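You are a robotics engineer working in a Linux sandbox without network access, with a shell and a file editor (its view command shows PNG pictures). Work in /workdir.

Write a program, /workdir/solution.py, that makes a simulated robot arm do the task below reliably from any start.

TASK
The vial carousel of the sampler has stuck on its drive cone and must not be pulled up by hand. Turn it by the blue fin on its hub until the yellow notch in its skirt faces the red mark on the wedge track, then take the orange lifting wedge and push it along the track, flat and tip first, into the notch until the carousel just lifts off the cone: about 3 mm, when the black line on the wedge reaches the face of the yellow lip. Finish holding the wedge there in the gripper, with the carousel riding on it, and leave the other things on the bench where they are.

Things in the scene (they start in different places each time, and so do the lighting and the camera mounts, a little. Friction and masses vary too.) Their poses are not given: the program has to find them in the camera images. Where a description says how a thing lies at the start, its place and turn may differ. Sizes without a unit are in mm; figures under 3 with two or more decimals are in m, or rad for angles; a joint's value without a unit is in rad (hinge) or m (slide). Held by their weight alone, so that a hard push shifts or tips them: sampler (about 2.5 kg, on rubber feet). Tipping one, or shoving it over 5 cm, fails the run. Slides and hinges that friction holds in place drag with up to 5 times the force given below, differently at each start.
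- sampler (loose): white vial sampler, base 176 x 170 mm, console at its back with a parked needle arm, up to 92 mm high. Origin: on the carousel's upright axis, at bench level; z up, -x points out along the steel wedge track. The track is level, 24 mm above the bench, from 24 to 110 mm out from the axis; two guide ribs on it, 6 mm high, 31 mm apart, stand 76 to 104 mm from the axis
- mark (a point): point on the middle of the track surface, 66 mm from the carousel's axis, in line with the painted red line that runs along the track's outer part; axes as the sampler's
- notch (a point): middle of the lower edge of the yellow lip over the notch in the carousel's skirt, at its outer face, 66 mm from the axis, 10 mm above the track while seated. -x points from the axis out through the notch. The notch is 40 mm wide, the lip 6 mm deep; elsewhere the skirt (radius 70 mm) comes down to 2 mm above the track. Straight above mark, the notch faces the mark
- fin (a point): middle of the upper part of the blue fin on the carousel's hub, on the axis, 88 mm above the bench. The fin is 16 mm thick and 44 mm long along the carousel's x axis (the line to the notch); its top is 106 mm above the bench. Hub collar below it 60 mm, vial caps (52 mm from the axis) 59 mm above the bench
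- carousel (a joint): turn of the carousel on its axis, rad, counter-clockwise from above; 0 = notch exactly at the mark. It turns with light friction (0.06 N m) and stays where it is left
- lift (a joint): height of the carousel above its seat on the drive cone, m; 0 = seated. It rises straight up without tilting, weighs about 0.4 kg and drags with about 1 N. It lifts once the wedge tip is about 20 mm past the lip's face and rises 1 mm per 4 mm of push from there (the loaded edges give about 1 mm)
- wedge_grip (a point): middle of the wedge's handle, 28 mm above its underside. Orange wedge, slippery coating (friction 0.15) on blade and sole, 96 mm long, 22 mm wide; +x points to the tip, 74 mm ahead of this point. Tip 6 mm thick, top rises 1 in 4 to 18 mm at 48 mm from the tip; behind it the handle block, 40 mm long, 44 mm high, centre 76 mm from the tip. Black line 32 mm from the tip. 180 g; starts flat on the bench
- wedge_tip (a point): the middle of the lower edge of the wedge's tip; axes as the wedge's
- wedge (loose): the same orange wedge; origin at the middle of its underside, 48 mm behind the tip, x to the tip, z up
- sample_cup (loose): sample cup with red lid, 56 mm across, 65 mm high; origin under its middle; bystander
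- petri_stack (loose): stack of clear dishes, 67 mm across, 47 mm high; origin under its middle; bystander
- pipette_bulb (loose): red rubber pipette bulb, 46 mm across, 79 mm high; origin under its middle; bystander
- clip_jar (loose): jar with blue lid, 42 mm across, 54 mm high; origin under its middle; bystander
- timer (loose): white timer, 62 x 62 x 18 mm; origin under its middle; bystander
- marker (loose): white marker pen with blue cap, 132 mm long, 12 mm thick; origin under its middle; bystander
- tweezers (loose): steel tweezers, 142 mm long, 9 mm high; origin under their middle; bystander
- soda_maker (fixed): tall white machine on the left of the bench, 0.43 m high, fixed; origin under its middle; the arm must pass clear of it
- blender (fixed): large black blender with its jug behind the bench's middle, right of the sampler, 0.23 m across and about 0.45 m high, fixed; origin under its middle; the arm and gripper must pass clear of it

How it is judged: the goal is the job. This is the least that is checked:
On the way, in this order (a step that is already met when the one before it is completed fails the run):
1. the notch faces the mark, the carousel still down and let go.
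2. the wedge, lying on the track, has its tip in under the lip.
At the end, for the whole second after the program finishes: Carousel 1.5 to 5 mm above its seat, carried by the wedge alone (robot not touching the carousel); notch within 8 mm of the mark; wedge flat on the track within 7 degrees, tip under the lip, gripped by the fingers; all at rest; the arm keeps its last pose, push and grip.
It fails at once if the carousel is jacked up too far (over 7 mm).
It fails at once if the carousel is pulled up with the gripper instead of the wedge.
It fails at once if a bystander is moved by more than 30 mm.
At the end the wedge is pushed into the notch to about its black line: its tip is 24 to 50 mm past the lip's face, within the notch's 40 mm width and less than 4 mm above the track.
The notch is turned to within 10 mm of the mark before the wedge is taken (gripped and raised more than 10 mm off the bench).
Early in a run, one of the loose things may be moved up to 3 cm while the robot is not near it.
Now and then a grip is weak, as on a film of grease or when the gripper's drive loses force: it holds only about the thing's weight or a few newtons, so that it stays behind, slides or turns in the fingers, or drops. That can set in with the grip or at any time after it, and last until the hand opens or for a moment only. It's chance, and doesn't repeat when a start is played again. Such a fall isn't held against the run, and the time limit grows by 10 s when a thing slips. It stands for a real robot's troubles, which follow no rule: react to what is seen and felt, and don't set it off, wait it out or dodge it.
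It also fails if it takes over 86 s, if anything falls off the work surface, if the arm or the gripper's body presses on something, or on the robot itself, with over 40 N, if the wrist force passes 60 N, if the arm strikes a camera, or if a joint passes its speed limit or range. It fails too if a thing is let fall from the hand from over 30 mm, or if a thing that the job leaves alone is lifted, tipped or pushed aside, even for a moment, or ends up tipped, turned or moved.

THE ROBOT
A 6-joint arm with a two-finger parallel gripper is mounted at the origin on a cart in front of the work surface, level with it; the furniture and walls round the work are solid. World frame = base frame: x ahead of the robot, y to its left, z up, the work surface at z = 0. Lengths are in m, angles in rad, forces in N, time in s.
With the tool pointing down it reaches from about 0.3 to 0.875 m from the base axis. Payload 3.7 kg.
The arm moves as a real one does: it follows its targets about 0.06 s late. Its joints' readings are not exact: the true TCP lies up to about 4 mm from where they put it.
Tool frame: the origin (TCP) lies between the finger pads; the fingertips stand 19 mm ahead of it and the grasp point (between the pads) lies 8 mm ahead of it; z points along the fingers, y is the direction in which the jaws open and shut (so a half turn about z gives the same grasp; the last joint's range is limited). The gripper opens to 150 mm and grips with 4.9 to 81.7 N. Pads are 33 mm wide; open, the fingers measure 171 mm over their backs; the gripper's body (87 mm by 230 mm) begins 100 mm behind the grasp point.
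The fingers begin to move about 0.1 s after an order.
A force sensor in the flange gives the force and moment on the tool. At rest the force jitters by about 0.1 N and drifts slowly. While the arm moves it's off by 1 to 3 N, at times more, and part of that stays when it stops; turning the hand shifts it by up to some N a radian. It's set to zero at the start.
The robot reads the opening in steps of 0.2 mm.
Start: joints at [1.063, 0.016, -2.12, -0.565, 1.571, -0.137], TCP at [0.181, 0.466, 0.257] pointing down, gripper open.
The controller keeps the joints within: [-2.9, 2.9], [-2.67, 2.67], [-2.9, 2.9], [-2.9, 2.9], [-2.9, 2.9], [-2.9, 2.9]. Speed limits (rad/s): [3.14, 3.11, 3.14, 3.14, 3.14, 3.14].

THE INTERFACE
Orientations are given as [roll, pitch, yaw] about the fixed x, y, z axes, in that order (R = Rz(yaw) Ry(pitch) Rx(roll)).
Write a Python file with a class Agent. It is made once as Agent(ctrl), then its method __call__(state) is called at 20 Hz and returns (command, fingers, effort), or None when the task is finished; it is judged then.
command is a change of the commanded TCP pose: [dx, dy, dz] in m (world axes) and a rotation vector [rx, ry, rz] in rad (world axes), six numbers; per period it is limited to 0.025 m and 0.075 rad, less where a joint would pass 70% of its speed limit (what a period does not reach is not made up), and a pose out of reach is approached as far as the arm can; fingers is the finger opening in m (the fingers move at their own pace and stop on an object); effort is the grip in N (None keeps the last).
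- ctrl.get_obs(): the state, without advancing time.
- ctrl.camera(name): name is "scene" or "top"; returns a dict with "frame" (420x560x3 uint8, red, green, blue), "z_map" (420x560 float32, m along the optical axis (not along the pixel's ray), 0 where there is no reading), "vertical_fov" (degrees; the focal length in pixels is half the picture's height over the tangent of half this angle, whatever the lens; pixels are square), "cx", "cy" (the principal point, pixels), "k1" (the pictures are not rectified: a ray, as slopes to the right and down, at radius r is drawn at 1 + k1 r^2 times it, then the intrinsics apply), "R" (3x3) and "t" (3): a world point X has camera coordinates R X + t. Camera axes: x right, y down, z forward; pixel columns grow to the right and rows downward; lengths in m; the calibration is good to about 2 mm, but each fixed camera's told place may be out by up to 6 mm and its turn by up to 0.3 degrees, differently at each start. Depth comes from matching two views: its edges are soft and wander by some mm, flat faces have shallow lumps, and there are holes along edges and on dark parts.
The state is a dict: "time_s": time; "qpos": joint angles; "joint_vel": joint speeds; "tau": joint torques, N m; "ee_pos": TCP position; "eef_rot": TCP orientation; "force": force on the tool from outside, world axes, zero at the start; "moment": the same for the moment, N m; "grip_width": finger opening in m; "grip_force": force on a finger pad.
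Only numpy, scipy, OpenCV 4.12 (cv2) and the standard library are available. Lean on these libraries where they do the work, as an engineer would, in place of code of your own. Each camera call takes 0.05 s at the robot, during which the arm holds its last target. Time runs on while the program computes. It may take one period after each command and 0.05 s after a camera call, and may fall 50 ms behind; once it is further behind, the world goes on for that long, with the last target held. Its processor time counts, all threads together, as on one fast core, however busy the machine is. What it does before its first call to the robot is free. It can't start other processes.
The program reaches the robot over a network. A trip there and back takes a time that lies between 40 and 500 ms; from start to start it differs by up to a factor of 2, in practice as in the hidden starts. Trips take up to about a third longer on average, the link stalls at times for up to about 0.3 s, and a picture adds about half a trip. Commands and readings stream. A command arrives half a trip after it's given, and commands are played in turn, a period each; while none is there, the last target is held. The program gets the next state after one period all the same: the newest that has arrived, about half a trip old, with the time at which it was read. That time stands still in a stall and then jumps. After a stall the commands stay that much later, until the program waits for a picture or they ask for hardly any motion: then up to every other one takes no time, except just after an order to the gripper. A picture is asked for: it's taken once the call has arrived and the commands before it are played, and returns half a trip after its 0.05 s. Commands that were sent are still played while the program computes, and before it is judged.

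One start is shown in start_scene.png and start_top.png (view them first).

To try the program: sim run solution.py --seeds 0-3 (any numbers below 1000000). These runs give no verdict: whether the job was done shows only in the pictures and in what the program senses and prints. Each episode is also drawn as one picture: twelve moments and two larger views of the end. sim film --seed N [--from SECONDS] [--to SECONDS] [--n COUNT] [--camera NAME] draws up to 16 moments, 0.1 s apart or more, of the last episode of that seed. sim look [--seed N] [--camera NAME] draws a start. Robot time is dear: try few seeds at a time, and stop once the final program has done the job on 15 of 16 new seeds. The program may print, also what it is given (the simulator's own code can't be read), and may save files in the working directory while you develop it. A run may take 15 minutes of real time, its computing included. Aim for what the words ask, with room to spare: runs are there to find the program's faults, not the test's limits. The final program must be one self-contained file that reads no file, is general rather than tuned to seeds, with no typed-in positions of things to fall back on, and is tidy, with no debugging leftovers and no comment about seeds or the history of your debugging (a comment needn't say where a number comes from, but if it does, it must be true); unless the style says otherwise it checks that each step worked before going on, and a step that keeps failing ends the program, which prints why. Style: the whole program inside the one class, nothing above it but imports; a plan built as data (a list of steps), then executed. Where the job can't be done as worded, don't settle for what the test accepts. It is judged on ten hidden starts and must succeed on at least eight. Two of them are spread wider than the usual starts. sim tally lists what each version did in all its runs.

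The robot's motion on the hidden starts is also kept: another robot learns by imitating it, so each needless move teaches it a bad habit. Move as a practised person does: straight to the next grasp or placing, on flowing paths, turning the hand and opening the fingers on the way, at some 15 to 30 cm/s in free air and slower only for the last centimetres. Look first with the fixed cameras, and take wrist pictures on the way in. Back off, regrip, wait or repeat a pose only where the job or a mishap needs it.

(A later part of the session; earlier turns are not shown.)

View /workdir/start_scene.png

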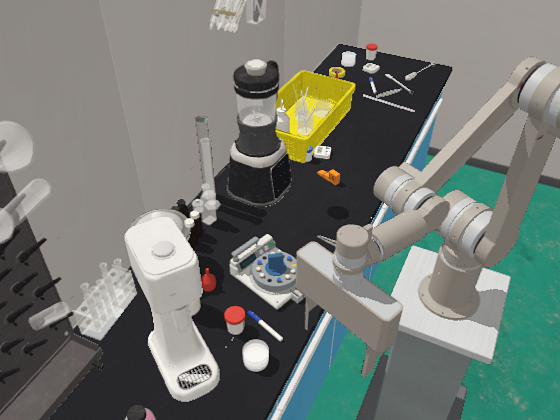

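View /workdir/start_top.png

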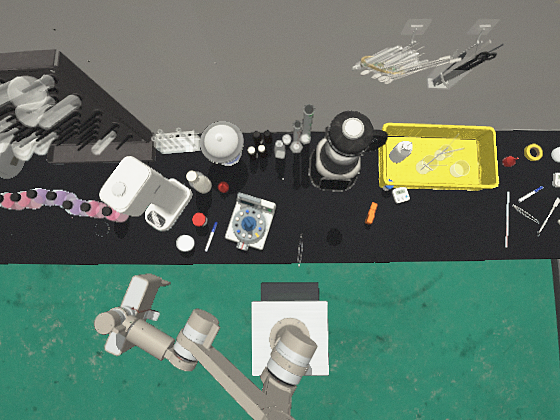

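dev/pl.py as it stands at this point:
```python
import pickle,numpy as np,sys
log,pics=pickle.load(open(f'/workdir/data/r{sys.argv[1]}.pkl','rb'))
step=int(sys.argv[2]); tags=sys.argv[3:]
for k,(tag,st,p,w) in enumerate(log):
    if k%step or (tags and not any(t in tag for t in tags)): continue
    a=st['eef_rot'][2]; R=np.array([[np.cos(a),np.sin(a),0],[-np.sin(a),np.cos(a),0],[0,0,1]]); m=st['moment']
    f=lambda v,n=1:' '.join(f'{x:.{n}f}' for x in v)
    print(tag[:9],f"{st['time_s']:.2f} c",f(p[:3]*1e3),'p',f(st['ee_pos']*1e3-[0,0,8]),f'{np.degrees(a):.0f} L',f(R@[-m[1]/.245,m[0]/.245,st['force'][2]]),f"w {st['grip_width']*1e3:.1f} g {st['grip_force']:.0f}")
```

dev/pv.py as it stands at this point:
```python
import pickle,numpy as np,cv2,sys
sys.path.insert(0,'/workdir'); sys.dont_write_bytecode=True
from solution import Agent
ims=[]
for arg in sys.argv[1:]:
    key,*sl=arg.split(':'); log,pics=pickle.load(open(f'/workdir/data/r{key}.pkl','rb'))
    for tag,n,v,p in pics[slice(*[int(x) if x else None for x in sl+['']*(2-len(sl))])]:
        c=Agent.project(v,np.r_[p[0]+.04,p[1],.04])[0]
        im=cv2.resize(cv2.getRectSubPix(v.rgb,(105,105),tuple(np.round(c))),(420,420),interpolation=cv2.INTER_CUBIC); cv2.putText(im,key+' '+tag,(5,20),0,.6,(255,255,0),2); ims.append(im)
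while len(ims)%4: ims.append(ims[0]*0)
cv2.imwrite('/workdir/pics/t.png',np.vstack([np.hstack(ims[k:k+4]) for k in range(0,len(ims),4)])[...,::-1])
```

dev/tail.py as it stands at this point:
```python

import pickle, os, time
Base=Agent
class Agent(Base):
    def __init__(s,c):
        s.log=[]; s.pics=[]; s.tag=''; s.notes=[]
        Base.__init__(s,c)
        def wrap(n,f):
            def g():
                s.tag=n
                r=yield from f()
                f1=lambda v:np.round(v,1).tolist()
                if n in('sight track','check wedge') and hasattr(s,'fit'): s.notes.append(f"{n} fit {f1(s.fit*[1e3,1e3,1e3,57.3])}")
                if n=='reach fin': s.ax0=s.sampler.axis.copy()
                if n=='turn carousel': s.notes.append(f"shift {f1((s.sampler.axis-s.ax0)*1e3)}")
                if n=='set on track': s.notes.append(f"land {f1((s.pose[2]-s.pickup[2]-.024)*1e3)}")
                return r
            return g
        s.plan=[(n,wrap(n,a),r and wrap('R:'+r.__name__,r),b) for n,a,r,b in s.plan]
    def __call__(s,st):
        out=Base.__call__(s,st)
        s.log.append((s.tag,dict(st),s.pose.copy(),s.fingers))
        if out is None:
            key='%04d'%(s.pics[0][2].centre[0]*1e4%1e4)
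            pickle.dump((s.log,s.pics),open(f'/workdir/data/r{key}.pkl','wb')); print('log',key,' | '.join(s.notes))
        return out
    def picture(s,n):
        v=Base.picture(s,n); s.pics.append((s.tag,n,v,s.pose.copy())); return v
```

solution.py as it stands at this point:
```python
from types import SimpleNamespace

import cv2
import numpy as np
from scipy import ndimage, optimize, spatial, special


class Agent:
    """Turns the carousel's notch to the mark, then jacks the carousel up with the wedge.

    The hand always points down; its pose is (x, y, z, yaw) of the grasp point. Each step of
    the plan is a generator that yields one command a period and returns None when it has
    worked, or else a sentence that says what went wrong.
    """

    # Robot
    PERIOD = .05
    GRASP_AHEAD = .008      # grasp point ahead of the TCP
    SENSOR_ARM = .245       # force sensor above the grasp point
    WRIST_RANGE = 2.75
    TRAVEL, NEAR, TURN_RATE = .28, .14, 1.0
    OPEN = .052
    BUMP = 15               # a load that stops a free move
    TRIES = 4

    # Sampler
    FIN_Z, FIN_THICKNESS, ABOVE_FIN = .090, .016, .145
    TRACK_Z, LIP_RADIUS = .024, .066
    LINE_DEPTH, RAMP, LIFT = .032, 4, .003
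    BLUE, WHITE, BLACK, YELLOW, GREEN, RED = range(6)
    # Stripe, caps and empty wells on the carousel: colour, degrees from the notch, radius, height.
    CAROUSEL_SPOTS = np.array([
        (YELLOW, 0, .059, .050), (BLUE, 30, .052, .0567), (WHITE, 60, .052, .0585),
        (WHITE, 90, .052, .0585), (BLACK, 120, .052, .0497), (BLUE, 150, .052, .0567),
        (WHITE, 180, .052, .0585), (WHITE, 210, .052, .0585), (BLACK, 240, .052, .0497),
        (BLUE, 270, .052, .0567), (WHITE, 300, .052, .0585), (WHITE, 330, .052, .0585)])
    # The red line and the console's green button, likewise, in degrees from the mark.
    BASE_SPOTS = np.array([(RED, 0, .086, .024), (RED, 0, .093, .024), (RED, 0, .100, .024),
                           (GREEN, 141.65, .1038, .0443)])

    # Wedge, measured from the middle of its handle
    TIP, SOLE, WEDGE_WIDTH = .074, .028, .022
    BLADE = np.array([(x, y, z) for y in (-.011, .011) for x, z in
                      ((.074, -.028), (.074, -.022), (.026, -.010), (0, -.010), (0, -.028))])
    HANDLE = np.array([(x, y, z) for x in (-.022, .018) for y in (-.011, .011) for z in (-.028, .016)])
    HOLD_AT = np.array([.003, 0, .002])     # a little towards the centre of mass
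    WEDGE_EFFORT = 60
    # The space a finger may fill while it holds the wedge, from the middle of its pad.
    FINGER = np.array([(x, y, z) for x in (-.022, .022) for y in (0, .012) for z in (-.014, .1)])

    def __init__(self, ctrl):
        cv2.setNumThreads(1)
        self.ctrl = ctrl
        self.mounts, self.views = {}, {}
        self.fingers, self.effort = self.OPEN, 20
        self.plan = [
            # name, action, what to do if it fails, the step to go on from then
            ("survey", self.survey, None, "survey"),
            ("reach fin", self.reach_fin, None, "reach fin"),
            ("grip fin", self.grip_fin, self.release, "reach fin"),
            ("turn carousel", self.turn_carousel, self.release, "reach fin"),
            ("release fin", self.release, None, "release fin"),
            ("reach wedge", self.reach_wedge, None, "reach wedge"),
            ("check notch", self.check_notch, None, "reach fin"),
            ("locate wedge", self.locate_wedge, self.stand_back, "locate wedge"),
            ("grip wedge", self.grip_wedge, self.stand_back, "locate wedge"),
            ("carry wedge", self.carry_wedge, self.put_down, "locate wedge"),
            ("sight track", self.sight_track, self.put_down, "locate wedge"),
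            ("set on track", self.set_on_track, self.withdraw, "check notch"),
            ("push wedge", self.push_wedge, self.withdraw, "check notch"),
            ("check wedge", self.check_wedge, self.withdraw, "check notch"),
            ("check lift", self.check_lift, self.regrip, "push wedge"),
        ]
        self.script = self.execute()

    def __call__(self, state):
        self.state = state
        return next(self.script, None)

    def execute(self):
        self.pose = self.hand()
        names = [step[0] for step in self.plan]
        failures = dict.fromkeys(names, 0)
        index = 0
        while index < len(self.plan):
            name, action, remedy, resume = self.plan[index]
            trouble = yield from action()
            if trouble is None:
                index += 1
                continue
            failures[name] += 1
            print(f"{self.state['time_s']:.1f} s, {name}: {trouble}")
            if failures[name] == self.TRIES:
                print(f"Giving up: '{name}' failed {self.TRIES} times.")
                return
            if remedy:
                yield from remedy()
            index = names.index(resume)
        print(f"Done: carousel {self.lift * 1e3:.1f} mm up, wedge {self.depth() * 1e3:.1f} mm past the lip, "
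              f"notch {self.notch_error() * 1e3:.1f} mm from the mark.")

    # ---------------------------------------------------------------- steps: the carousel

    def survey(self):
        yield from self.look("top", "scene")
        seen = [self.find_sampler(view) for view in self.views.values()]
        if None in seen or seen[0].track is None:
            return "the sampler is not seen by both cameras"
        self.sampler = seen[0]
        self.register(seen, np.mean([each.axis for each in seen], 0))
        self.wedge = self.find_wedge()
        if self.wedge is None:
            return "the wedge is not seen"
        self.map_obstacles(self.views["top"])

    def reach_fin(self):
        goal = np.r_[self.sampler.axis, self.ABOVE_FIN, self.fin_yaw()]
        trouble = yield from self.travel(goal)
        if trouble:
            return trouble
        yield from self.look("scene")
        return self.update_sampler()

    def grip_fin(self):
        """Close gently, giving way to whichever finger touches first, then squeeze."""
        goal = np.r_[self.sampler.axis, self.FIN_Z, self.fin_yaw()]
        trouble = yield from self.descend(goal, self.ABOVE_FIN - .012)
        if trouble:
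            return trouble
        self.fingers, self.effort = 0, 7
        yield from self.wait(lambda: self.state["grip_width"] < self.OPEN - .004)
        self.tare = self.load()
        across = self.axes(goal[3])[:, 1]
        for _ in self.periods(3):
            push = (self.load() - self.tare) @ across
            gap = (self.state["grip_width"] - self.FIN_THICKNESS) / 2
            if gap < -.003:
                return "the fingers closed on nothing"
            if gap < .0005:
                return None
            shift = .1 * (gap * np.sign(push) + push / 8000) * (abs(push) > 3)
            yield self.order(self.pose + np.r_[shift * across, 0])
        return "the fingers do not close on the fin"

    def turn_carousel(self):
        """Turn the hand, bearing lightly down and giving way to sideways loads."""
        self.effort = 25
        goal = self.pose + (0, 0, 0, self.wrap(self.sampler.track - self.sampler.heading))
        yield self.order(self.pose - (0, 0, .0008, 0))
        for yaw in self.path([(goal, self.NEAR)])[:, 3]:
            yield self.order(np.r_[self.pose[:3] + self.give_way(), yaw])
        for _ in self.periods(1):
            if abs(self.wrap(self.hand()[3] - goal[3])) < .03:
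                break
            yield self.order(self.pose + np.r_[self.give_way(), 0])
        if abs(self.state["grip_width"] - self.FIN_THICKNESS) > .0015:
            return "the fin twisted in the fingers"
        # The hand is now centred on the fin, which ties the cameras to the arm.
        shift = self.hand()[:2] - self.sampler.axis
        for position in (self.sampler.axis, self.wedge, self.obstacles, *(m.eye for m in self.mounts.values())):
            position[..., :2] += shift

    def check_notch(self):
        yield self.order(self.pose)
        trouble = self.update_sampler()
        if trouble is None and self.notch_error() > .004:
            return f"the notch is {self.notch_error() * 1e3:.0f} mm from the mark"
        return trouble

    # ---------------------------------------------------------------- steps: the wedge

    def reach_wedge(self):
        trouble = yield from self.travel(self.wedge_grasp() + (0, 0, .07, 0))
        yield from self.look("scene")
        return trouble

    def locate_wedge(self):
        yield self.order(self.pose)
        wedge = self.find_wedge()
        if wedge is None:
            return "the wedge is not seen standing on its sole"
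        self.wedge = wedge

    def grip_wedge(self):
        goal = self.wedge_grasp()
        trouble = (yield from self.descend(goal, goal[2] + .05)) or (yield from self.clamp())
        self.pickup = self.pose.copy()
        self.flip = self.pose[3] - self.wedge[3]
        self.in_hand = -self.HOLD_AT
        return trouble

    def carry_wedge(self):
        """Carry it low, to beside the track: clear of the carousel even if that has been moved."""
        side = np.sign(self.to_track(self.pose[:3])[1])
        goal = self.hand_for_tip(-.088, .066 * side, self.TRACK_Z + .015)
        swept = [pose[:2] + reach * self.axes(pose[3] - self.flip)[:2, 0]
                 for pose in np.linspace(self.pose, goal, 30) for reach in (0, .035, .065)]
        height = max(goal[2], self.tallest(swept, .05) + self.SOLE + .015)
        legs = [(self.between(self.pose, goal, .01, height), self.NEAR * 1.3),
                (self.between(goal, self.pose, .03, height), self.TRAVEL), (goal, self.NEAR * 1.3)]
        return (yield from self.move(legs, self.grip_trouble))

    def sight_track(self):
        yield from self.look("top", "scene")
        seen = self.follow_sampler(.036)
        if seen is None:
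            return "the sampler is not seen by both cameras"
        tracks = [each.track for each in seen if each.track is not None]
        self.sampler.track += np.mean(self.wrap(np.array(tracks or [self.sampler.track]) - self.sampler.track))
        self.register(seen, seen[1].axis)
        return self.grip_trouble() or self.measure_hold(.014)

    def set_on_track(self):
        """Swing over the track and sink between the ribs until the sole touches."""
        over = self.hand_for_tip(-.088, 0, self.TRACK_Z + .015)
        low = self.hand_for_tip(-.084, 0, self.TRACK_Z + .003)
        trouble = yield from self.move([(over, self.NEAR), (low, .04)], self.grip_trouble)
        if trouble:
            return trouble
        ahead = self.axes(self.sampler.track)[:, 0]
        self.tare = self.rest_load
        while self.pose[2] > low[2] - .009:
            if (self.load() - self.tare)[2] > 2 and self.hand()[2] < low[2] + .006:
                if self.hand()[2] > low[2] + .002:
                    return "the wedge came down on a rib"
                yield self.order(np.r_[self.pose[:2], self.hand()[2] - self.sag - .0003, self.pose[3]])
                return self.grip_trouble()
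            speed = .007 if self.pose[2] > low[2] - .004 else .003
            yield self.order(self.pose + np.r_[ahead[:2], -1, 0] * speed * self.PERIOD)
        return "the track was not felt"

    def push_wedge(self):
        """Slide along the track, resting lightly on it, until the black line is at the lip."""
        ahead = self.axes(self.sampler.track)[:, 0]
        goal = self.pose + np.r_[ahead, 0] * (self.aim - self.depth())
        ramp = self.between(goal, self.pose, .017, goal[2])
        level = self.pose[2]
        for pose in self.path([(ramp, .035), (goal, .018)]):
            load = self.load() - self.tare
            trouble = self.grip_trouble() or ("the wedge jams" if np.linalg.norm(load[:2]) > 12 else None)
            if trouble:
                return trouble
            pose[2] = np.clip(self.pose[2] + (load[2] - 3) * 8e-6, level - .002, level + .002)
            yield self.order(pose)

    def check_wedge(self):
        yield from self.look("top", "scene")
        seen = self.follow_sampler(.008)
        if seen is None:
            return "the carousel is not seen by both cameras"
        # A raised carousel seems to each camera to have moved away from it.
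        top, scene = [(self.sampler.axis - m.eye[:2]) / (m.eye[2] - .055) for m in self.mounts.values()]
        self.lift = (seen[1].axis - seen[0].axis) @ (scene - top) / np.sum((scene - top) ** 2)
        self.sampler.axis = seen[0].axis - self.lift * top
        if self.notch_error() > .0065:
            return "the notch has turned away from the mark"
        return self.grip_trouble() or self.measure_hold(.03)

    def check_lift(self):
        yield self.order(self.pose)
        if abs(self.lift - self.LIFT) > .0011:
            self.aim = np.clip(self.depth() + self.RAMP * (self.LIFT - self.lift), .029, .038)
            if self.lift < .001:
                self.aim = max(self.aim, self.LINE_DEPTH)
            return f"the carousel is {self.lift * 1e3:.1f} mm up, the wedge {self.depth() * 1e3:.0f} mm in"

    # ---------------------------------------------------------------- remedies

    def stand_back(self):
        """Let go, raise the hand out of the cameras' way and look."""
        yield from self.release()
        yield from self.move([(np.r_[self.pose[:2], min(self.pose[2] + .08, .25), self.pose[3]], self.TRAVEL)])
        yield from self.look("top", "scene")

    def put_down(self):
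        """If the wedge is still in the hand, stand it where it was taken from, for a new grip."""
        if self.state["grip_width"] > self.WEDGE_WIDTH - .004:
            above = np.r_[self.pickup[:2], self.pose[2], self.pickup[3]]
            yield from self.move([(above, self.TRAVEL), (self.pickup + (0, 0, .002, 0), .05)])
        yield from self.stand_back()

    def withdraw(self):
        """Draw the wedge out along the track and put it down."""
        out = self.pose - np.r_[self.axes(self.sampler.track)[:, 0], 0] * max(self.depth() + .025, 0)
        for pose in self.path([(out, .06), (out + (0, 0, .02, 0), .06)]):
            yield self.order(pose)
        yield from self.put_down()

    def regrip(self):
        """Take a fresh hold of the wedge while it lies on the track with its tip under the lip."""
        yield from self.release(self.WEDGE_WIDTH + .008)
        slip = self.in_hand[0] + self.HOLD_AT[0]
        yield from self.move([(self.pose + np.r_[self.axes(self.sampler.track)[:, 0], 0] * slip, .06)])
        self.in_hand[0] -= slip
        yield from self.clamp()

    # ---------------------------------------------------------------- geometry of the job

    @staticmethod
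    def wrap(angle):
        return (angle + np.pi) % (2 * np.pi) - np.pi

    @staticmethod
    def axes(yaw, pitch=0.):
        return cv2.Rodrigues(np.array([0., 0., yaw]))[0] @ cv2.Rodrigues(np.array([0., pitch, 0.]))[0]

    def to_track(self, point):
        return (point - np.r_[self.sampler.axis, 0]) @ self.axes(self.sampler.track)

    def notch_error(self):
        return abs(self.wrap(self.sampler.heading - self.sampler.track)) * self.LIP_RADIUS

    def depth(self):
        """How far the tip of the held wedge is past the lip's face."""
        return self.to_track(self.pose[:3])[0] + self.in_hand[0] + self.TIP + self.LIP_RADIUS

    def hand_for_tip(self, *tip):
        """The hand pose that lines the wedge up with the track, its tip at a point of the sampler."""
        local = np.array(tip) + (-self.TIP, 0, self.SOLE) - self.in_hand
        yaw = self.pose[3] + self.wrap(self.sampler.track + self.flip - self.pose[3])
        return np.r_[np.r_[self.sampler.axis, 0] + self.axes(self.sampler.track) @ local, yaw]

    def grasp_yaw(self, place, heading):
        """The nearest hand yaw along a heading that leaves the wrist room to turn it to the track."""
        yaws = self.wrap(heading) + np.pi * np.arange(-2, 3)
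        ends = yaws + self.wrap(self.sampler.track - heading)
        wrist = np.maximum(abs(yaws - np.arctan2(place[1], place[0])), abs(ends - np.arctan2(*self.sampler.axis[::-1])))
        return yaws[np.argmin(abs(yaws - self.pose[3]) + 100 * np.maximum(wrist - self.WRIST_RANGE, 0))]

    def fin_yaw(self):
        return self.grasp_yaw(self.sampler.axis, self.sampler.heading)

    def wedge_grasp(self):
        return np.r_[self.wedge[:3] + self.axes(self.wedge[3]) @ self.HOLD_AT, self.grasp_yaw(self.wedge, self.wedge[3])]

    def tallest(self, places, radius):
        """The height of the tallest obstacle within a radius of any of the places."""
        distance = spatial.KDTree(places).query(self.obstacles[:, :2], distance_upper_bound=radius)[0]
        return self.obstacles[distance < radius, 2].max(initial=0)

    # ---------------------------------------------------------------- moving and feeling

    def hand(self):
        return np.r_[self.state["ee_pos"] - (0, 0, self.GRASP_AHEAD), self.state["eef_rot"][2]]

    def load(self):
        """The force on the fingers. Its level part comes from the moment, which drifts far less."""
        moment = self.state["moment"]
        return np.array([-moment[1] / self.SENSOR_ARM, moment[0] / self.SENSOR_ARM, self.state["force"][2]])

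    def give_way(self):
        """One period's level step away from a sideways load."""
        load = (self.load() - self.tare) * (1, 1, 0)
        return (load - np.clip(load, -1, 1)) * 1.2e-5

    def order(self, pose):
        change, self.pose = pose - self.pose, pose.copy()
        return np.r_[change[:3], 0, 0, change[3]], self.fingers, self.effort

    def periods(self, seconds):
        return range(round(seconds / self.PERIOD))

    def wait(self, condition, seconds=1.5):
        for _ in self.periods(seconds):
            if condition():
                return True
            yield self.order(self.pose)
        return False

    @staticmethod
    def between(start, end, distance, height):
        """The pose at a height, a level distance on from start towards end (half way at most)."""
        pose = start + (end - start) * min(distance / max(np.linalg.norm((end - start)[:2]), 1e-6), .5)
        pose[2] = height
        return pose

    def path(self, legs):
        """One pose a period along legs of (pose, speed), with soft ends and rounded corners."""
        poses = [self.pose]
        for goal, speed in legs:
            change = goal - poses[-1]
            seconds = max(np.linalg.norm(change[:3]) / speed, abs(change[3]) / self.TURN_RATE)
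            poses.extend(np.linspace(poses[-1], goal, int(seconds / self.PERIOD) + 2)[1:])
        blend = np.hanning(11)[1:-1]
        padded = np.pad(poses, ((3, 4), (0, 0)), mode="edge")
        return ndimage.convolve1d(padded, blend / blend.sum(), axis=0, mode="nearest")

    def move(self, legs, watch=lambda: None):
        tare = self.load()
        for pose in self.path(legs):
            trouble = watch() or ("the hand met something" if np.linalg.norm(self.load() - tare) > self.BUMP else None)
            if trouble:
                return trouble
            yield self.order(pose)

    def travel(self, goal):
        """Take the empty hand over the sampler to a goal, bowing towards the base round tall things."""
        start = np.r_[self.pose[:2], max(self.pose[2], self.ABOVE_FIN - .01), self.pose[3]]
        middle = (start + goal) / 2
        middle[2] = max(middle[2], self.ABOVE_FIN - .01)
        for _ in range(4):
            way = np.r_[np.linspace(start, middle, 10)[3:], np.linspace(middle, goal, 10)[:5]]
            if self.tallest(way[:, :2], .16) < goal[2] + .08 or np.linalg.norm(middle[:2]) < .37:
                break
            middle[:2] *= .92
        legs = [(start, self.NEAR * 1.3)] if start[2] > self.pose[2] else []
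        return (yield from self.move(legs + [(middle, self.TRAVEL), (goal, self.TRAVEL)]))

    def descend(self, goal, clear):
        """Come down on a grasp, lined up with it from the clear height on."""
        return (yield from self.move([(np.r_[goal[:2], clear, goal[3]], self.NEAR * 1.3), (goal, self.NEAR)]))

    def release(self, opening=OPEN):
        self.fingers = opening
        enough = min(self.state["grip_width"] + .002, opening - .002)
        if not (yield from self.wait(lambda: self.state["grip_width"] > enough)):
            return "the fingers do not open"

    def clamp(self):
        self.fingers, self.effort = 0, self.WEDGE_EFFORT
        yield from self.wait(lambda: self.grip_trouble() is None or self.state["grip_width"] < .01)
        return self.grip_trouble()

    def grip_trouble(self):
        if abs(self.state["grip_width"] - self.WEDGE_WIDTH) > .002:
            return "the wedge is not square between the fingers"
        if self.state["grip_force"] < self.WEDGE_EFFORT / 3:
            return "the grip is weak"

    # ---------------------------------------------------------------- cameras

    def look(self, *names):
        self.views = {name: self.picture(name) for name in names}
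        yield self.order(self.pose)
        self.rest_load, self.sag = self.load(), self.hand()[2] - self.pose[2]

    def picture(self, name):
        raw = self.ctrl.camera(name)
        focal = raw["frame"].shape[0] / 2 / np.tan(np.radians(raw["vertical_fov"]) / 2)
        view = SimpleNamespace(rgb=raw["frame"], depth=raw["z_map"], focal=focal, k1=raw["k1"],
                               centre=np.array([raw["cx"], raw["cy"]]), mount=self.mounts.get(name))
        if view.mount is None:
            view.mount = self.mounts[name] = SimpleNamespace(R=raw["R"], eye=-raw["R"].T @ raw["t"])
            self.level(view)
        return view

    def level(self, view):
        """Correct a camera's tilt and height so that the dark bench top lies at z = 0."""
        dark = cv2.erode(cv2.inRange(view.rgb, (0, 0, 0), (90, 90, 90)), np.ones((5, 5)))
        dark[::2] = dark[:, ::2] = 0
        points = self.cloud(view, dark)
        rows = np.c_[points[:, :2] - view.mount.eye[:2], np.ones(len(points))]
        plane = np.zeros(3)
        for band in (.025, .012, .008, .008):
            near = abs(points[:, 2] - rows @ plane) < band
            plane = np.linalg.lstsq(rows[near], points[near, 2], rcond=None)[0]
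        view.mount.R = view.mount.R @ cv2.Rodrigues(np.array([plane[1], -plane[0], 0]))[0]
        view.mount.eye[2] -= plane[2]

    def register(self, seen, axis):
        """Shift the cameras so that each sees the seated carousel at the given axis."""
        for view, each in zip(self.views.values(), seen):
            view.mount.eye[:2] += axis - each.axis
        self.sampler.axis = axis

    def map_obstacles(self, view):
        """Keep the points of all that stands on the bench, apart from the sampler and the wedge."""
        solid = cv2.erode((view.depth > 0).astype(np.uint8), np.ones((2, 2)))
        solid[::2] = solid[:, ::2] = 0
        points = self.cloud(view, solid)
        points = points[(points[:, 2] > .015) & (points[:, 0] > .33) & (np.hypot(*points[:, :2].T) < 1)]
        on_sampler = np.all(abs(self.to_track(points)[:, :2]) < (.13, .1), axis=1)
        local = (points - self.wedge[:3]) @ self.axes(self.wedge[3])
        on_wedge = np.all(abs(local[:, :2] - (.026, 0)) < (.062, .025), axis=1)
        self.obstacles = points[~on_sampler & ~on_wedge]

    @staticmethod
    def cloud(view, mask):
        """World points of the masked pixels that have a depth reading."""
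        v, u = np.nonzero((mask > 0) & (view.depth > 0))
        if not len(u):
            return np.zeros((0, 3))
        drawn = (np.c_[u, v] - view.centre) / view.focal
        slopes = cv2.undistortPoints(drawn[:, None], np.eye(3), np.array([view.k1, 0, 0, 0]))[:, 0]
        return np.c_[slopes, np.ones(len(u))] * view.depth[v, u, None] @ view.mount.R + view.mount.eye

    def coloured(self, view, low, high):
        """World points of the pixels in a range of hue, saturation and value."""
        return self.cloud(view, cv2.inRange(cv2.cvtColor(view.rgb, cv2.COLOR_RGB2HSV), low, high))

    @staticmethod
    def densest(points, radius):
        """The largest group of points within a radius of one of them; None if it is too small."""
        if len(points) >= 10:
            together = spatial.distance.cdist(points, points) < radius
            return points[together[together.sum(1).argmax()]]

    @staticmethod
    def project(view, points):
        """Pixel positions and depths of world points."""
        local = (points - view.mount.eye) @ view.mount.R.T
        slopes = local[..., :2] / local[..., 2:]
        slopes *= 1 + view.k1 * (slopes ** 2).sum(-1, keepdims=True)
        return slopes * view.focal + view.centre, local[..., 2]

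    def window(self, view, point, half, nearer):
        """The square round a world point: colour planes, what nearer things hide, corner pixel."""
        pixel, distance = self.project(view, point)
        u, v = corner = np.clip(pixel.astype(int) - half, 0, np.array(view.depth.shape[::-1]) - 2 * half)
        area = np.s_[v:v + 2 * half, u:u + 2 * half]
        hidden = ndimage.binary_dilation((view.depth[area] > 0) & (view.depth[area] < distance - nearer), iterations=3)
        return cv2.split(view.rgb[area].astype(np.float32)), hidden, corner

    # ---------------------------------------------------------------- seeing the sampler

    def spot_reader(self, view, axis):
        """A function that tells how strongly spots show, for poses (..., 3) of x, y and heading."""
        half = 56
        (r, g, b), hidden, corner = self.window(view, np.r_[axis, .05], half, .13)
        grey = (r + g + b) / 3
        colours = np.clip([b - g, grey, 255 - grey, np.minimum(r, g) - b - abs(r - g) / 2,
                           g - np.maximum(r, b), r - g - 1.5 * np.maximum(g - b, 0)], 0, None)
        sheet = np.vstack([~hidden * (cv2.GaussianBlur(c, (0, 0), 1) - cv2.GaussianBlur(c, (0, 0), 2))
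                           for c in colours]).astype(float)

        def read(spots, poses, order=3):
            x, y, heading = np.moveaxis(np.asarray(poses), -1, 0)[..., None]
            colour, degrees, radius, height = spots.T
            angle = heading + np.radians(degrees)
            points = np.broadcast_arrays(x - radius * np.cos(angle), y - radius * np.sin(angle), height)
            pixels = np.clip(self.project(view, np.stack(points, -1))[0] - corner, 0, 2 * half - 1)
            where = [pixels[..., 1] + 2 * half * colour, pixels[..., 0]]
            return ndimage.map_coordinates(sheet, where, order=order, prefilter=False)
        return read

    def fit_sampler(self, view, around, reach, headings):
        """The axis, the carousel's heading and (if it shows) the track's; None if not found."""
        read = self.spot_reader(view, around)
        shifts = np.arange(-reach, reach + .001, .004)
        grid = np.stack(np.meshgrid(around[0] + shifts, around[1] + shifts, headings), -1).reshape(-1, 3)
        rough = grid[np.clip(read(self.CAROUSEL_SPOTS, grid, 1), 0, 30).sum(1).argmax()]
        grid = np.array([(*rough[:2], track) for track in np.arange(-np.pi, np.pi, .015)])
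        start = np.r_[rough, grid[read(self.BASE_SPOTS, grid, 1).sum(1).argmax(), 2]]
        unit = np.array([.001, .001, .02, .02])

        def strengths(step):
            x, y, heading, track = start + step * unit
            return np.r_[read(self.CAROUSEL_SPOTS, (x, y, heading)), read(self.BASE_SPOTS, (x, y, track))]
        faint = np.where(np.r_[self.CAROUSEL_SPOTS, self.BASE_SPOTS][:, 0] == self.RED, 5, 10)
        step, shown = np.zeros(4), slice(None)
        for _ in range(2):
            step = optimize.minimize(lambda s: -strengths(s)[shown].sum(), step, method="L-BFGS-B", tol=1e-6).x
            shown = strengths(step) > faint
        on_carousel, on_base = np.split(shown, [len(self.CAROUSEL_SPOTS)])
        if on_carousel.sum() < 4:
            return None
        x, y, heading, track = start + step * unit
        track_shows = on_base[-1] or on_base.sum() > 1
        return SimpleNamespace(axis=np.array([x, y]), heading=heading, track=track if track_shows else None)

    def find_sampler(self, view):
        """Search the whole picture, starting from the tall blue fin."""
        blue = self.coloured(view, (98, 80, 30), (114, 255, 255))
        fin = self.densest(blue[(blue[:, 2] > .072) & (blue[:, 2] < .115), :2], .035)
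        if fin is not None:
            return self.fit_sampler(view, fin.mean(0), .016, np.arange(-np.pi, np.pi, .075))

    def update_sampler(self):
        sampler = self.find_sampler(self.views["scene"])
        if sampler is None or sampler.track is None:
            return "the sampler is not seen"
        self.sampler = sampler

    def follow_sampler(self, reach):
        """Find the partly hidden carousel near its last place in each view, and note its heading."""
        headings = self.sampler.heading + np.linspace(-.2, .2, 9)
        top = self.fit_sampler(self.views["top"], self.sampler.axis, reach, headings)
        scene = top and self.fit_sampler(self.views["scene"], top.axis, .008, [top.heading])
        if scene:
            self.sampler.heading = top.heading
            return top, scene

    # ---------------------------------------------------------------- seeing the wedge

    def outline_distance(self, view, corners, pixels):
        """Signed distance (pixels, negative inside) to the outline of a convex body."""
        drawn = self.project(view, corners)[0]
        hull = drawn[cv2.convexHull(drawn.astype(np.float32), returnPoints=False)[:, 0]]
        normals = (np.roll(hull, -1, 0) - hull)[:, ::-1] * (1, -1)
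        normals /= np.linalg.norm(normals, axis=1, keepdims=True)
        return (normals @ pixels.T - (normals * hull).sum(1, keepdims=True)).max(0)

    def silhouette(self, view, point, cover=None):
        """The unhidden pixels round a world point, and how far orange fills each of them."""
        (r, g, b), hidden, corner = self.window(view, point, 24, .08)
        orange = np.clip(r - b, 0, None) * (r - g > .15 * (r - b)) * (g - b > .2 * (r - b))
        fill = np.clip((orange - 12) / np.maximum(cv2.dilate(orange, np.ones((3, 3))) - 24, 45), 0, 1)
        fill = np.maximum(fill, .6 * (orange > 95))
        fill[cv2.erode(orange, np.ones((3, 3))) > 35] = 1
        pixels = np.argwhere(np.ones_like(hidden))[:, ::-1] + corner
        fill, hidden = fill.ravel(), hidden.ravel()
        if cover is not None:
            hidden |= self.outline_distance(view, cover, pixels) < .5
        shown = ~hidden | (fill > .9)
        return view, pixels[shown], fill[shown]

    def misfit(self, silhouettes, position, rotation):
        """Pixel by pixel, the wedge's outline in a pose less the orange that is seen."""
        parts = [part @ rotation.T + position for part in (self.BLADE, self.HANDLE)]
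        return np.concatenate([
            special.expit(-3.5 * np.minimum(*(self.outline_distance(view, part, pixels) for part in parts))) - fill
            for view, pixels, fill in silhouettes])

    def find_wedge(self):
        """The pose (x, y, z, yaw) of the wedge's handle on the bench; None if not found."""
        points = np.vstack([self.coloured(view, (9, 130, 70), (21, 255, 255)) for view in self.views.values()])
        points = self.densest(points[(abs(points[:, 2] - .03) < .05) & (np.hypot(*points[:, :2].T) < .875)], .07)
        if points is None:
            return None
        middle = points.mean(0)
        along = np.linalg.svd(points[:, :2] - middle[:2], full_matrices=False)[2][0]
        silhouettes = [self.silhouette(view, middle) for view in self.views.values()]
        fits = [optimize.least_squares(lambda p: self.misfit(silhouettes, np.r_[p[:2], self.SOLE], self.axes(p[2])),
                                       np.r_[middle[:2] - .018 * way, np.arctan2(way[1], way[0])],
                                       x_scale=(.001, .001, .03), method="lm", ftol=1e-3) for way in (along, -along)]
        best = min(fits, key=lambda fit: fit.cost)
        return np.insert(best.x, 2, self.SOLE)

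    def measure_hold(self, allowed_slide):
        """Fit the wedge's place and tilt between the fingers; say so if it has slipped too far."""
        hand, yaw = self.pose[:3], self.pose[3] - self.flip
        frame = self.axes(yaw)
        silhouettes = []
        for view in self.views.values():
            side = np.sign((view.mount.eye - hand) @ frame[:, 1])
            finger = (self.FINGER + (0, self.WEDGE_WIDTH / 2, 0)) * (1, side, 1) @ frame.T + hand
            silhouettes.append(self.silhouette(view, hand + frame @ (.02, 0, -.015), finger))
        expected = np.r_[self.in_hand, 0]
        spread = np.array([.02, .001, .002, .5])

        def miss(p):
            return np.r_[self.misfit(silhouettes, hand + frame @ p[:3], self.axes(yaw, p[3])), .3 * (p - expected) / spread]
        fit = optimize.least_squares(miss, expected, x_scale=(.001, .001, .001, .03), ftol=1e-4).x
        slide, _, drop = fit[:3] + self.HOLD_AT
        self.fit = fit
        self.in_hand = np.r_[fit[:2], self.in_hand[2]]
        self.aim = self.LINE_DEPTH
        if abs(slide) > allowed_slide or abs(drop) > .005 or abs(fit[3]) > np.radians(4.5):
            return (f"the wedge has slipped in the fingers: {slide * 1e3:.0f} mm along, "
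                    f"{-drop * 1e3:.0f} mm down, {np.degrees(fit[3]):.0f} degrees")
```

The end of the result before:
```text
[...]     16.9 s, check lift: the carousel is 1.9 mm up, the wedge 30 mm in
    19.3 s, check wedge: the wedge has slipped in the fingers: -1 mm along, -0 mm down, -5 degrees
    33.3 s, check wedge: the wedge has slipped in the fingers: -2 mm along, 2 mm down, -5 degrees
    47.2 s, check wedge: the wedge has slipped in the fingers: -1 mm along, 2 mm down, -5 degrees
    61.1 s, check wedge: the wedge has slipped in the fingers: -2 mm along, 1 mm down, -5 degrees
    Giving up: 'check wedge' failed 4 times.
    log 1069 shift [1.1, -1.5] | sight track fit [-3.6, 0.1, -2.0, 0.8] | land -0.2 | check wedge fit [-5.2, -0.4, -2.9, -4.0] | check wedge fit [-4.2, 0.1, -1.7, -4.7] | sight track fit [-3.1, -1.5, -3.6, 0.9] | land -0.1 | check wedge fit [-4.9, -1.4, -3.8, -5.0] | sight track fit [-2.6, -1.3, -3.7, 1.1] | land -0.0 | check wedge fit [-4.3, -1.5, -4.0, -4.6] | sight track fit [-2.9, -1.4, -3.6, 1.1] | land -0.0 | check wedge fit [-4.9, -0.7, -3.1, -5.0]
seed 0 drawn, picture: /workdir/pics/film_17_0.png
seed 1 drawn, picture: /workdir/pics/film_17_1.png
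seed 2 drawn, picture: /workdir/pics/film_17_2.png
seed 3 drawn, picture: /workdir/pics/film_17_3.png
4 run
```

```bash
cd /workdir; sed -i "s/s.pics\[0\]\[2\].centre\[0\]\*1e4%1e4/s.key/; s/        v=Base.picture(s,n); s.pics/        v=Base.picture(s,n); s.key=getattr(s,'key',int(v.rgb.sum()%10000)); s.pics/" dev/tail.py; python3 dev/pl.py 1069 2 "grip fin" turn "release" "grip wedge" "set on" push | head -112; python3 dev/pv.py 1069:2:10
```

View /workdir/pics/t.png

```bash
cd /workdir; sim film --seed 0 --from 11 --to 27 --n 12
```

```text
grip fin 3.37 c 538.3 62.1 144.9 p 538.0 62.5 145.4 44 L 0.2 -0.5 0.1 w 52.1 g 0
grip fin 3.47 c 538.2 62.1 143.0 p 538.0 62.6 145.4 44 L 0.1 -0.5 -0.3 w 52.1 g 0
grip fin 3.57 c 538.2 62.2 137.0 p 538.1 62.7 145.5 44 L 0.2 -0.5 -0.1 w 52.1 g 0
grip fin 3.67 c 538.1 62.3 126.7 p 538.6 62.7 145.9 44 L 0.1 -0.4 -0.4 w 52.1 g 0
grip fin 3.77 c 538.0 62.4 114.6 p 540.0 62.7 145.0 44 L 0.2 -0.5 0.9 w 52.1 g 0
grip fin 3.87 c 538.0 62.4 102.9 p 539.9 62.7 137.8 44 L 0.2 -0.5 0.5 w 52.1 g 0
grip fin 3.97 c 538.0 62.4 94.5 p 539.0 62.8 125.8 44 L 0.2 -0.5 -0.1 w 52.1 g 0
grip fin 4.07 c 538.0 62.4 90.7 p 538.5 62.9 112.7 44 L 0.2 -0.5 1.4 w 52.1 g 0
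grip fin 4.17 c 538.0 62.4 90.0 p 538.1 62.9 100.9 44 L 0.2 -0.5 -0.2 w 52.1 g 0
grip fin 4.27 c 538.0 62.4 90.0 p 537.6 62.9 92.7 44 L 0.2 -0.5 -0.3 w 52.1 g 0
grip fin 4.37 c 538.0 62.4 90.0 p 537.8 62.9 90.0 44 L 0.2 -0.5 -0.8 w 52.1 g 0
grip fin 4.47 c 538.0 62.4 90.0 p 538.2 62.9 90.3 44 L 0.1 -0.6 -0.4 w 52.1 g 0
grip fin 4.57 c 538.0 62.4 90.0 p 538.2 62.9 90.4 44 L 0.3 -0.5 -0.2 w 44.9 g 0
grip fin 4.67 c 538.0 62.4 90.0 p 538.3 62.9 90.6 44 L 0.1 -0.5 -0.5 w 28.4 g 0
turn caro 4.77 c 538.0 62.4 89.2 p 538.5 62.3 90.9 44 L 3.0 -6.3 -5.9 w 16.1 g 7
turn caro 4.87 c 538.1 62.3 89.2 p 538.6 62.3 90.9 44 L 3.0 -6.2 -5.7 w 16.1 g 7
turn caro 4.97 c 538.3 62.3 89.2 p 538.6 62.3 90.9 44 L 3.8 -8.3 -7.0 w 16.1 g 25
turn caro 5.07 c 538.3 62.2 89.2 p 538.9 62.3 90.9 44 L -0.3 -4.4 -2.7 w 16.1 g 25
turn caro 5.17 c 538.4 62.2 89.2 p 538.9 62.3 90.9 43 L 0.5 -4.4 -3.1 w 16.1 g 25
turn caro 5.27 c 538.4 62.1 89.2 p 538.9 62.4 90.9 41 L -0.1 -3.8 0.1 w 16.1 g 25
turn caro 5.36 c 538.4 62.1 89.2 p 538.9 62.5 90.9 37 L 0.1 -3.5 0.3 w 16.1 g 25
turn caro 5.47 c 538.4 62.1 89.2 p 538.9 62.6 90.9 32 L 0.2 -2.7 0.1 w 15.8 g 25
turn caro 5.57 c 538.4 62.0 89.2 p 538.9 62.7 90.9 26 L 0.0 -2.3 0.9 w 15.8 g 25
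turn caro 5.67 c 538.4 62.0 89.2 p 538.9 62.8 90.9 21 L -0.0 -1.4 1.7 w 15.8 g 25
turn caro 5.77 c 538.4 62.0 89.2 p 538.9 62.9 90.9 15 L 0.0 -0.9 0.7 w 15.8 g 25
turn caro 5.87 c 538.4 62.0 89.2 p 538.9 63.0 90.9 10 L 0.3 -0.5 1.3 w 15.8 g 25
turn caro 5.97 c 538.4 62.0 89.2 p 538.9 63.1 90.9 4 L 0.4 -0.0 2.0 w 15.8 g 25
turn caro 6.07 c 538.4 62.0 89.2 p 538.9 63.3 90.9 -1 L 0.9 0.4 1.3 w 15.8 g 25
turn caro 6.17 c 538.4 62.0 89.2 p 538.9 63.4 90.9 -7 L 1.6 1.1 1.0 w 15.8 g 25
turn caro 6.27 c 538.5 62.0 89.2 p 538.9 63.5 90.9 -12 L 2.0 1.8 0.0 w 15.8 g 25
turn caro 6.37 c 538.5 62.1 89.2 p 538.9 63.6 90.9 -16 L 2.9 2.6 -0.5 w 15.8 g 25
release f 6.47 c 538.5 62.1 89.2 p 538.9 63.6 90.9 -19 L 2.8 2.4 -0.1 w 15.8 g 25
release f 6.57 c 538.5 62.1 89.2 p 539.0 63.6 90.8 -19 L 1.2 2.7 2.9 w 15.8 g 25
release f 6.67 c 538.5 62.1 89.2 p 539.0 63.5 90.8 -19 L -1.2 2.4 6.6 w 15.8 g 25
grip wedg 9.58 c 472.5 -375.9 99.9 p 472.8 -375.5 101.1 1 L 1.0 -1.1 0.1 w 52.1 g 0
grip wedg 9.68 c 472.4 -375.9 97.8 p 472.8 -375.5 101.1 1 L 1.0 -1.1 0.1 w 52.1 g 0
grip wedg 9.78 c 472.3 -375.9 91.2 p 472.8 -375.4 101.0 1 L 1.0 -1.0 -0.0 w 52.1 g 0
grip wedg 9.88 c 472.1 -376.0 80.2 p 472.7 -375.4 100.8 1 L 1.0 -1.1 0.2 w 52.1 g 0
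grip wedg 9.98 c 472.0 -376.0 67.5 p 473.0 -375.6 98.5 1 L 1.0 -1.1 0.6 w 52.1 g 0
grip wedg 10.07 c 472.0 -376.0 55.0 p 473.1 -375.8 91.7 2 L 1.0 -1.1 0.9 w 52.1 g 0
grip wedg 10.18 c 472.0 -376.0 43.2 p 472.6 -375.3 79.3 2 L 1.0 -1.1 0.4 w 52.1 g 0
grip wedg 10.28 c 472.0 -376.0 34.5 p 472.2 -374.8 64.5 2 L 1.0 -1.1 0.0 w 52.1 g 0
grip wedg 10.38 c 472.0 -376.0 30.7 p 472.0 -374.7 52.8 2 L 1.0 -1.0 -0.1 w 52.1 g 0
grip wedg 10.47 c 472.0 -376.0 30.0 p 471.9 -374.5 41.0 2 L 1.1 -1.0 0.3 w 52.1 g 0
grip wedg 10.57 c 472.0 -376.0 30.0 p 471.7 -374.4 32.5 2 L 1.0 -1.0 0.2 w 52.1 g 0
grip wedg 10.68 c 472.0 -376.0 30.0 p 472.0 -374.6 29.7 2 L 1.1 -1.1 0.4 w 52.1 g 0
grip wedg 10.78 c 472.0 -376.0 30.0 p 472.3 -374.9 30.0 2 L 1.1 -1.1 0.7 w 52.1 g 0
grip wedg 10.88 c 472.0 -376.0 30.0 p 472.3 -375.0 30.2 2 L 1.0 -1.0 0.8 w 44.9 g 0
grip wedg 10.98 c 472.0 -376.0 30.0 p 472.3 -375.2 30.5 2 L 1.0 -1.0 0.2 w 28.4 g 0
set on tr 14.12 c 377.1 67.5 69.0 p 377.2 67.2 69.8 -19 L 1.4 -1.1 -1.4 w 21.9 g 25
set on tr 14.22 c 378.4 71.4 69.0 p 377.2 67.2 69.7 -19 L 1.4 -1.1 -1.2 w 21.9 g 25
set on tr 14.32 c 381.2 79.9 69.0 p 377.2 67.2 69.7 -19 L 1.4 -1.1 -1.4 w 21.9 g 25
set on tr 14.43 c 385.1 91.5 69.0 p 377.3 68.1 69.8 -20 L 1.5 -1.4 -1.4 w 21.9 g 25
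set on tr 14.53 c 389.2 103.9 69.0 p 378.7 72.9 69.6 -20 L 1.4 -1.5 -0.9 w 21.9 g 25
set on tr 14.62 c 393.1 115.5 68.8 p 382.2 82.6 69.7 -19 L 1.4 -1.3 -1.8 w 21.9 g 25
set on tr 14.72 c 396.2 123.9 67.8 p 386.5 95.2 69.9 -19 L 1.5 -1.2 -1.2 w 21.9 g 25
set on tr 14.82 c 398.3 127.5 65.4 p 390.7 107.9 69.9 -19 L 1.4 -1.1 -1.2 w 21.9 g 25
set on tr 14.93 c 399.5 127.8 62.2 p 394.6 119.1 69.7 -19 L 1.4 -0.9 -2.1 w 21.9 g 25
set on tr 15.03 c 400.4 127.5 59.3 p 397.6 126.5 68.5 -19 L 1.6 -0.7 -0.9 w 21.9 g 25
set on tr 15.12 c 400.9 127.3 57.6 p 398.6 128.7 65.2 -19 L 1.3 -1.0 -0.9 w 21.9 g 25
set on tr 15.22 c 401.1 127.2 57.0 p 399.4 128.6 62.0 -19 L 1.4 -1.0 -1.2 w 21.9 g 25
set on tr 15.32 c 401.4 127.1 56.7 p 400.3 128.0 58.7 -19 L 1.4 -1.1 -1.6 w 21.9 g 25
set on tr 15.43 c 402.1 126.9 56.0 p 400.7 127.6 57.3 -19 L 1.4 -1.1 -1.3 w 21.9 g 25
set on tr 15.53 c 402.8 126.6 55.2 p 401.1 127.6 57.3 -19 L 1.4 -1.1 -1.5 w 21.9 g 25
set on tr 15.62 c 403.4 126.4 54.5 p 401.6 127.5 57.3 -19 L 1.5 -1.1 -1.2 w 21.9 g 25
set on tr 15.72 c 404.1 126.2 53.8 p 402.4 127.2 56.7 -19 L 1.5 -1.1 -1.1 w 21.9 g 25
set on tr 15.82 c 404.7 125.9 53.1 p 403.1 127.0 55.9 -19 L 1.4 -1.1 -1.5 w 21.9 g 25
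set on tr 15.93 c 405.2 125.8 52.6 p 403.8 126.7 55.1 -19 L 1.3 -1.0 -1.8 w 21.9 g 25
set on tr 16.02 c 405.5 125.7 52.3 p 404.4 126.5 54.4 -19 L 1.4 -1.0 -1.2 w 21.9 g 25
set on tr 16.12 c 405.8 125.6 52.0 p 405.3 126.3 53.8 -19 L 1.3 -1.1 -0.4 w 21.9 g 25
set on tr 16.23 c 406.1 125.5 51.7 p 405.7 126.2 53.3 -19 L 1.4 -1.0 -0.2 w 21.9 g 25
set on tr 16.32 c 406.4 125.4 51.4 p 405.9 126.1 53.1 -19 L 1.3 -1.0 0.1 w 21.9 g 25
set on tr 16.43 c 406.6 125.3 51.1 p 406.1 126.0 52.8 -19 L 1.3 -1.1 0.1 w 21.9 g 25
set on tr 16.52 c 406.9 125.2 50.9 p 406.4 125.9 52.5 -19 L 1.3 -1.1 0.2 w 21.9 g 25
set on tr 16.62 c 407.2 125.1 50.6 p 406.7 125.8 52.1 -19 L 1.3 -1.1 -0.1 w 21.9 g 25
set on tr 16.73 c 407.5 125.0 50.3 p 407.0 125.7 51.8 -19 L 1.2 -1.1 -0.2 w 21.9 g 25
set on tr 16.82 c 407.8 124.9 50.0 p 407.2 125.6 51.5 -19 L 1.2 -1.1 0.0 w 21.9 g 25
set on tr 16.92 c 408.0 124.8 49.7 p 407.5 125.5 51.2 -19 L 1.3 -1.1 0.0 w 21.9 g 25
set on tr 17.02 c 408.3 124.7 49.4 p 407.8 125.4 50.9 -19 L 1.2 -1.1 0.3 w 21.9 g 25
set on tr 17.12 c 408.6 124.6 49.1 p 408.1 125.3 50.6 -19 L 1.2 -1.0 0.6 w 21.9 g 25
set on tr 17.23 c 408.9 124.5 48.8 p 408.4 125.2 50.3 -19 L 1.2 -1.1 0.2 w 21.9 g 25
set on tr 17.32 c 409.2 124.4 48.5 p 408.6 125.1 50.0 -19 L 1.1 -1.1 0.1 w 21.9 g 25
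set on tr 17.42 c 409.5 124.3 48.2 p 408.9 125.0 49.7 -19 L 1.1 -1.2 -0.2 w 21.9 g 25
set on tr 17.52 c 409.7 124.2 47.9 p 409.2 124.9 49.4 -19 L 1.1 -1.2 -0.1 w 21.9 g 25
grip wedg 23.46 c 472.0 -376.0 111.8 p 472.1 -375.4 112.1 2 L 1.1 -1.2 0.5 w 52.1 g 0
grip wedg 23.56 c 472.0 -375.8 109.4 p 472.1 -375.3 112.1 2 L 1.1 -1.1 0.3 w 52.1 g 0
grip wedg 23.66 c 471.7 -375.3 101.4 p 472.1 -375.3 112.1 2 L 1.0 -1.1 0.2 w 52.1 g 0
grip wedg 23.77 c 471.5 -374.6 88.4 p 472.1 -375.3 112.1 2 L 1.0 -1.1 0.3 w 52.1 g 0
grip wedg 23.87 c 471.3 -374.1 74.3 p 472.8 -376.1 110.5 2 L 1.0 -1.1 1.2 w 52.1 g 0
grip wedg 23.97 c 471.2 -373.9 61.3 p 472.7 -375.6 101.4 2 L 0.9 -1.1 0.7 w 52.1 g 0
grip wedg 24.07 c 471.2 -373.9 48.9 p 471.9 -374.3 86.6 2 L 1.0 -1.1 -0.7 w 52.1 g 0
grip wedg 24.16 c 471.2 -373.9 38.3 p 471.2 -373.4 72.7 2 L 1.0 -1.0 0.8 w 52.1 g 0
grip wedg 24.26 c 471.2 -373.9 32.0 p 471.1 -373.1 59.4 2 L 1.0 -1.0 0.2 w 52.1 g 0
grip wedg 24.37 c 471.2 -373.9 30.1 p 471.1 -373.2 46.2 2 L 1.1 -1.1 0.6 w 52.1 g 0
grip wedg 24.47 c 471.2 -373.9 30.0 p 470.9 -373.0 36.0 2 L 1.0 -1.0 0.0 w 52.1 g 0
grip wedg 24.57 c 471.2 -373.9 30.0 p 470.8 -372.9 30.6 2 L 1.1 -0.9 0.2 w 52.1 g 0
grip wedg 24.67 c 471.2 -373.9 30.0 p 471.2 -373.2 30.1 2 L 1.1 -1.1 0.7 w 52.1 g 0
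grip wedg 24.77 c 471.2 -373.9 30.0 p 471.2 -373.3 30.2 2 L 1.0 -1.0 0.3 w 50.8 g 0
grip wedg 24.87 c 471.2 -373.9 30.0 p 471.3 -373.4 30.4 2 L 0.9 -1.0 0.2 w 37.1 g 0
grip wedg 30.15 c 471.2 -373.9 111.8 p 471.2 -373.2 112.0 2 L 1.0 -1.0 0.2 w 52.1 g 0
grip wedg 30.43 c 471.3 -373.9 109.4 p 471.1 -373.2 112.0 2 L 1.1 -1.0 0.3 w 52.1 g 0
grip wedg 30.53 c 471.7 -373.8 101.4 p 471.2 -373.2 112.0 2 L 1.0 -1.1 0.4 w 52.1 g 0
grip wedg 30.63 c 472.2 -373.7 88.4 p 471.1 -373.3 112.0 2 L 1.0 -1.0 0.2 w 52.1 g 0
grip wedg 30.73 c 472.6 -373.6 74.3 p 472.1 -374.2 111.2 2 L 1.1 -1.0 1.5 w 52.1 g 0
grip wedg 30.83 c 472.8 -373.6 61.3 p 472.7 -374.8 103.7 2 L 1.1 -1.1 1.4 w 52.1 g 0
grip wedg 30.93 c 472.8 -373.6 48.9 p 472.5 -374.3 89.4 2 L 1.0 -1.0 1.0 w 52.1 g 0
grip wedg 31.03 c 472.8 -373.6 38.3 p 472.3 -373.7 74.0 2 L 1.0 -1.1 -0.6 w 52.1 g 0
grip wedg 31.13 c 472.8 -373.6 32.0 p 472.3 -373.6 60.4 2 L 1.1 -1.0 0.6 w 52.1 g 0
grip wedg 31.23 c 472.8 -373.6 30.1 p 472.3 -373.6 49.2 2 L 1.0 -1.1 0.3 w 52.1 g 0
grip wedg 31.33 c 472.8 -373.6 30.0 p 472.1 -373.4 37.4 2 L 1.0 -1.0 0.7 w 52.1 g 0
grip wedg 31.43 c 472.8 -373.6 30.0 p 472.1 -373.1 31.1 2 L 1.0 -1.0 -0.1 w 52.1 g 0
grip wedg 31.53 c 472.8 -373.6 30.0 p 472.5 -373.1 30.1 2 L 1.0 -1.0 0.6 w 52.1 g 0
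Traceback (most recent call last):
  File "/workdir/dev/pl.py", line 8, in <module>
    print(tag[:9],f"{st['time_s']:.2f} c",f(p[:3]*1e3),'p',f(st['ee_pos']*1e3-[0,0,8]),f'{np.degrees(a):.0f} L',f(R@[-m[1]/.245,m[0]/.245,st['force'][2]]),f"w {st['grip_width']*1e3:.1f} g {st['grip_force']:.0f}")
    ~~~~~^^^^^^^^^^^^^^^^^^^^^^^^^^^^^^^^^^^^^^^^^^^^^^^^^^^^^^^^^^^^^^^^^^^^^^^^^^^^^^^^^^^^^^^^^^^^^^^^^^^^^^^^^^^^^^^^^^^^^^^^^^^^^^^^^^^^^^^^^^^^^^^^^^^^^^^^^^^^^^^^^^^^^^^^^^^^^^^^^^^^^^^^^^^^^^^^^^^^^^^^^^^
BrokenPipeError: [Errno 32] Broken pipe
```

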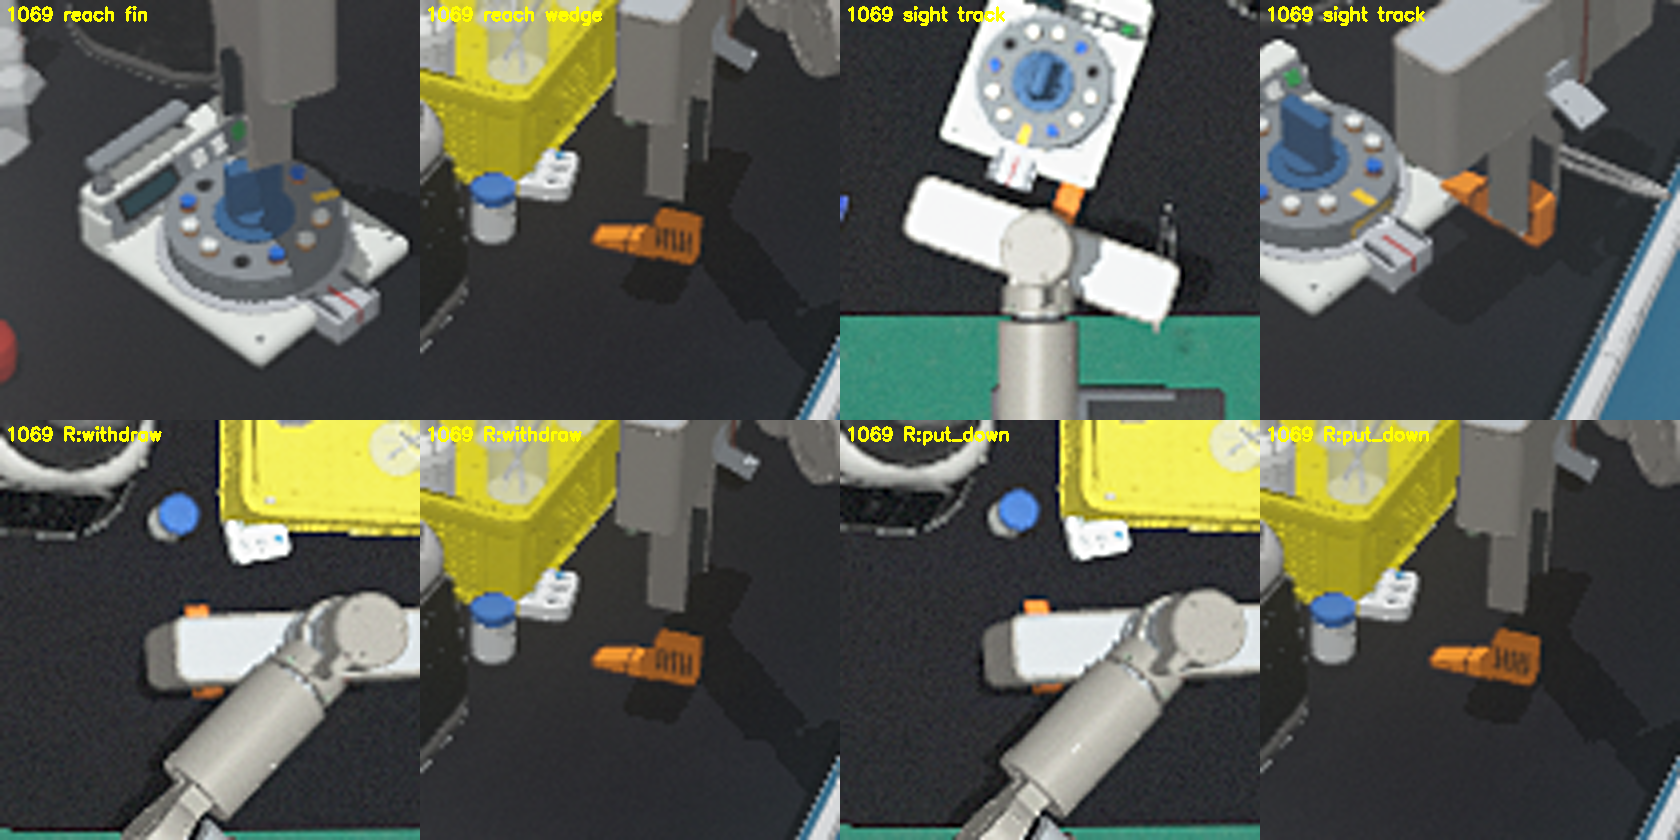

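```text
picture: /workdir/pics/part_1_0.png
```

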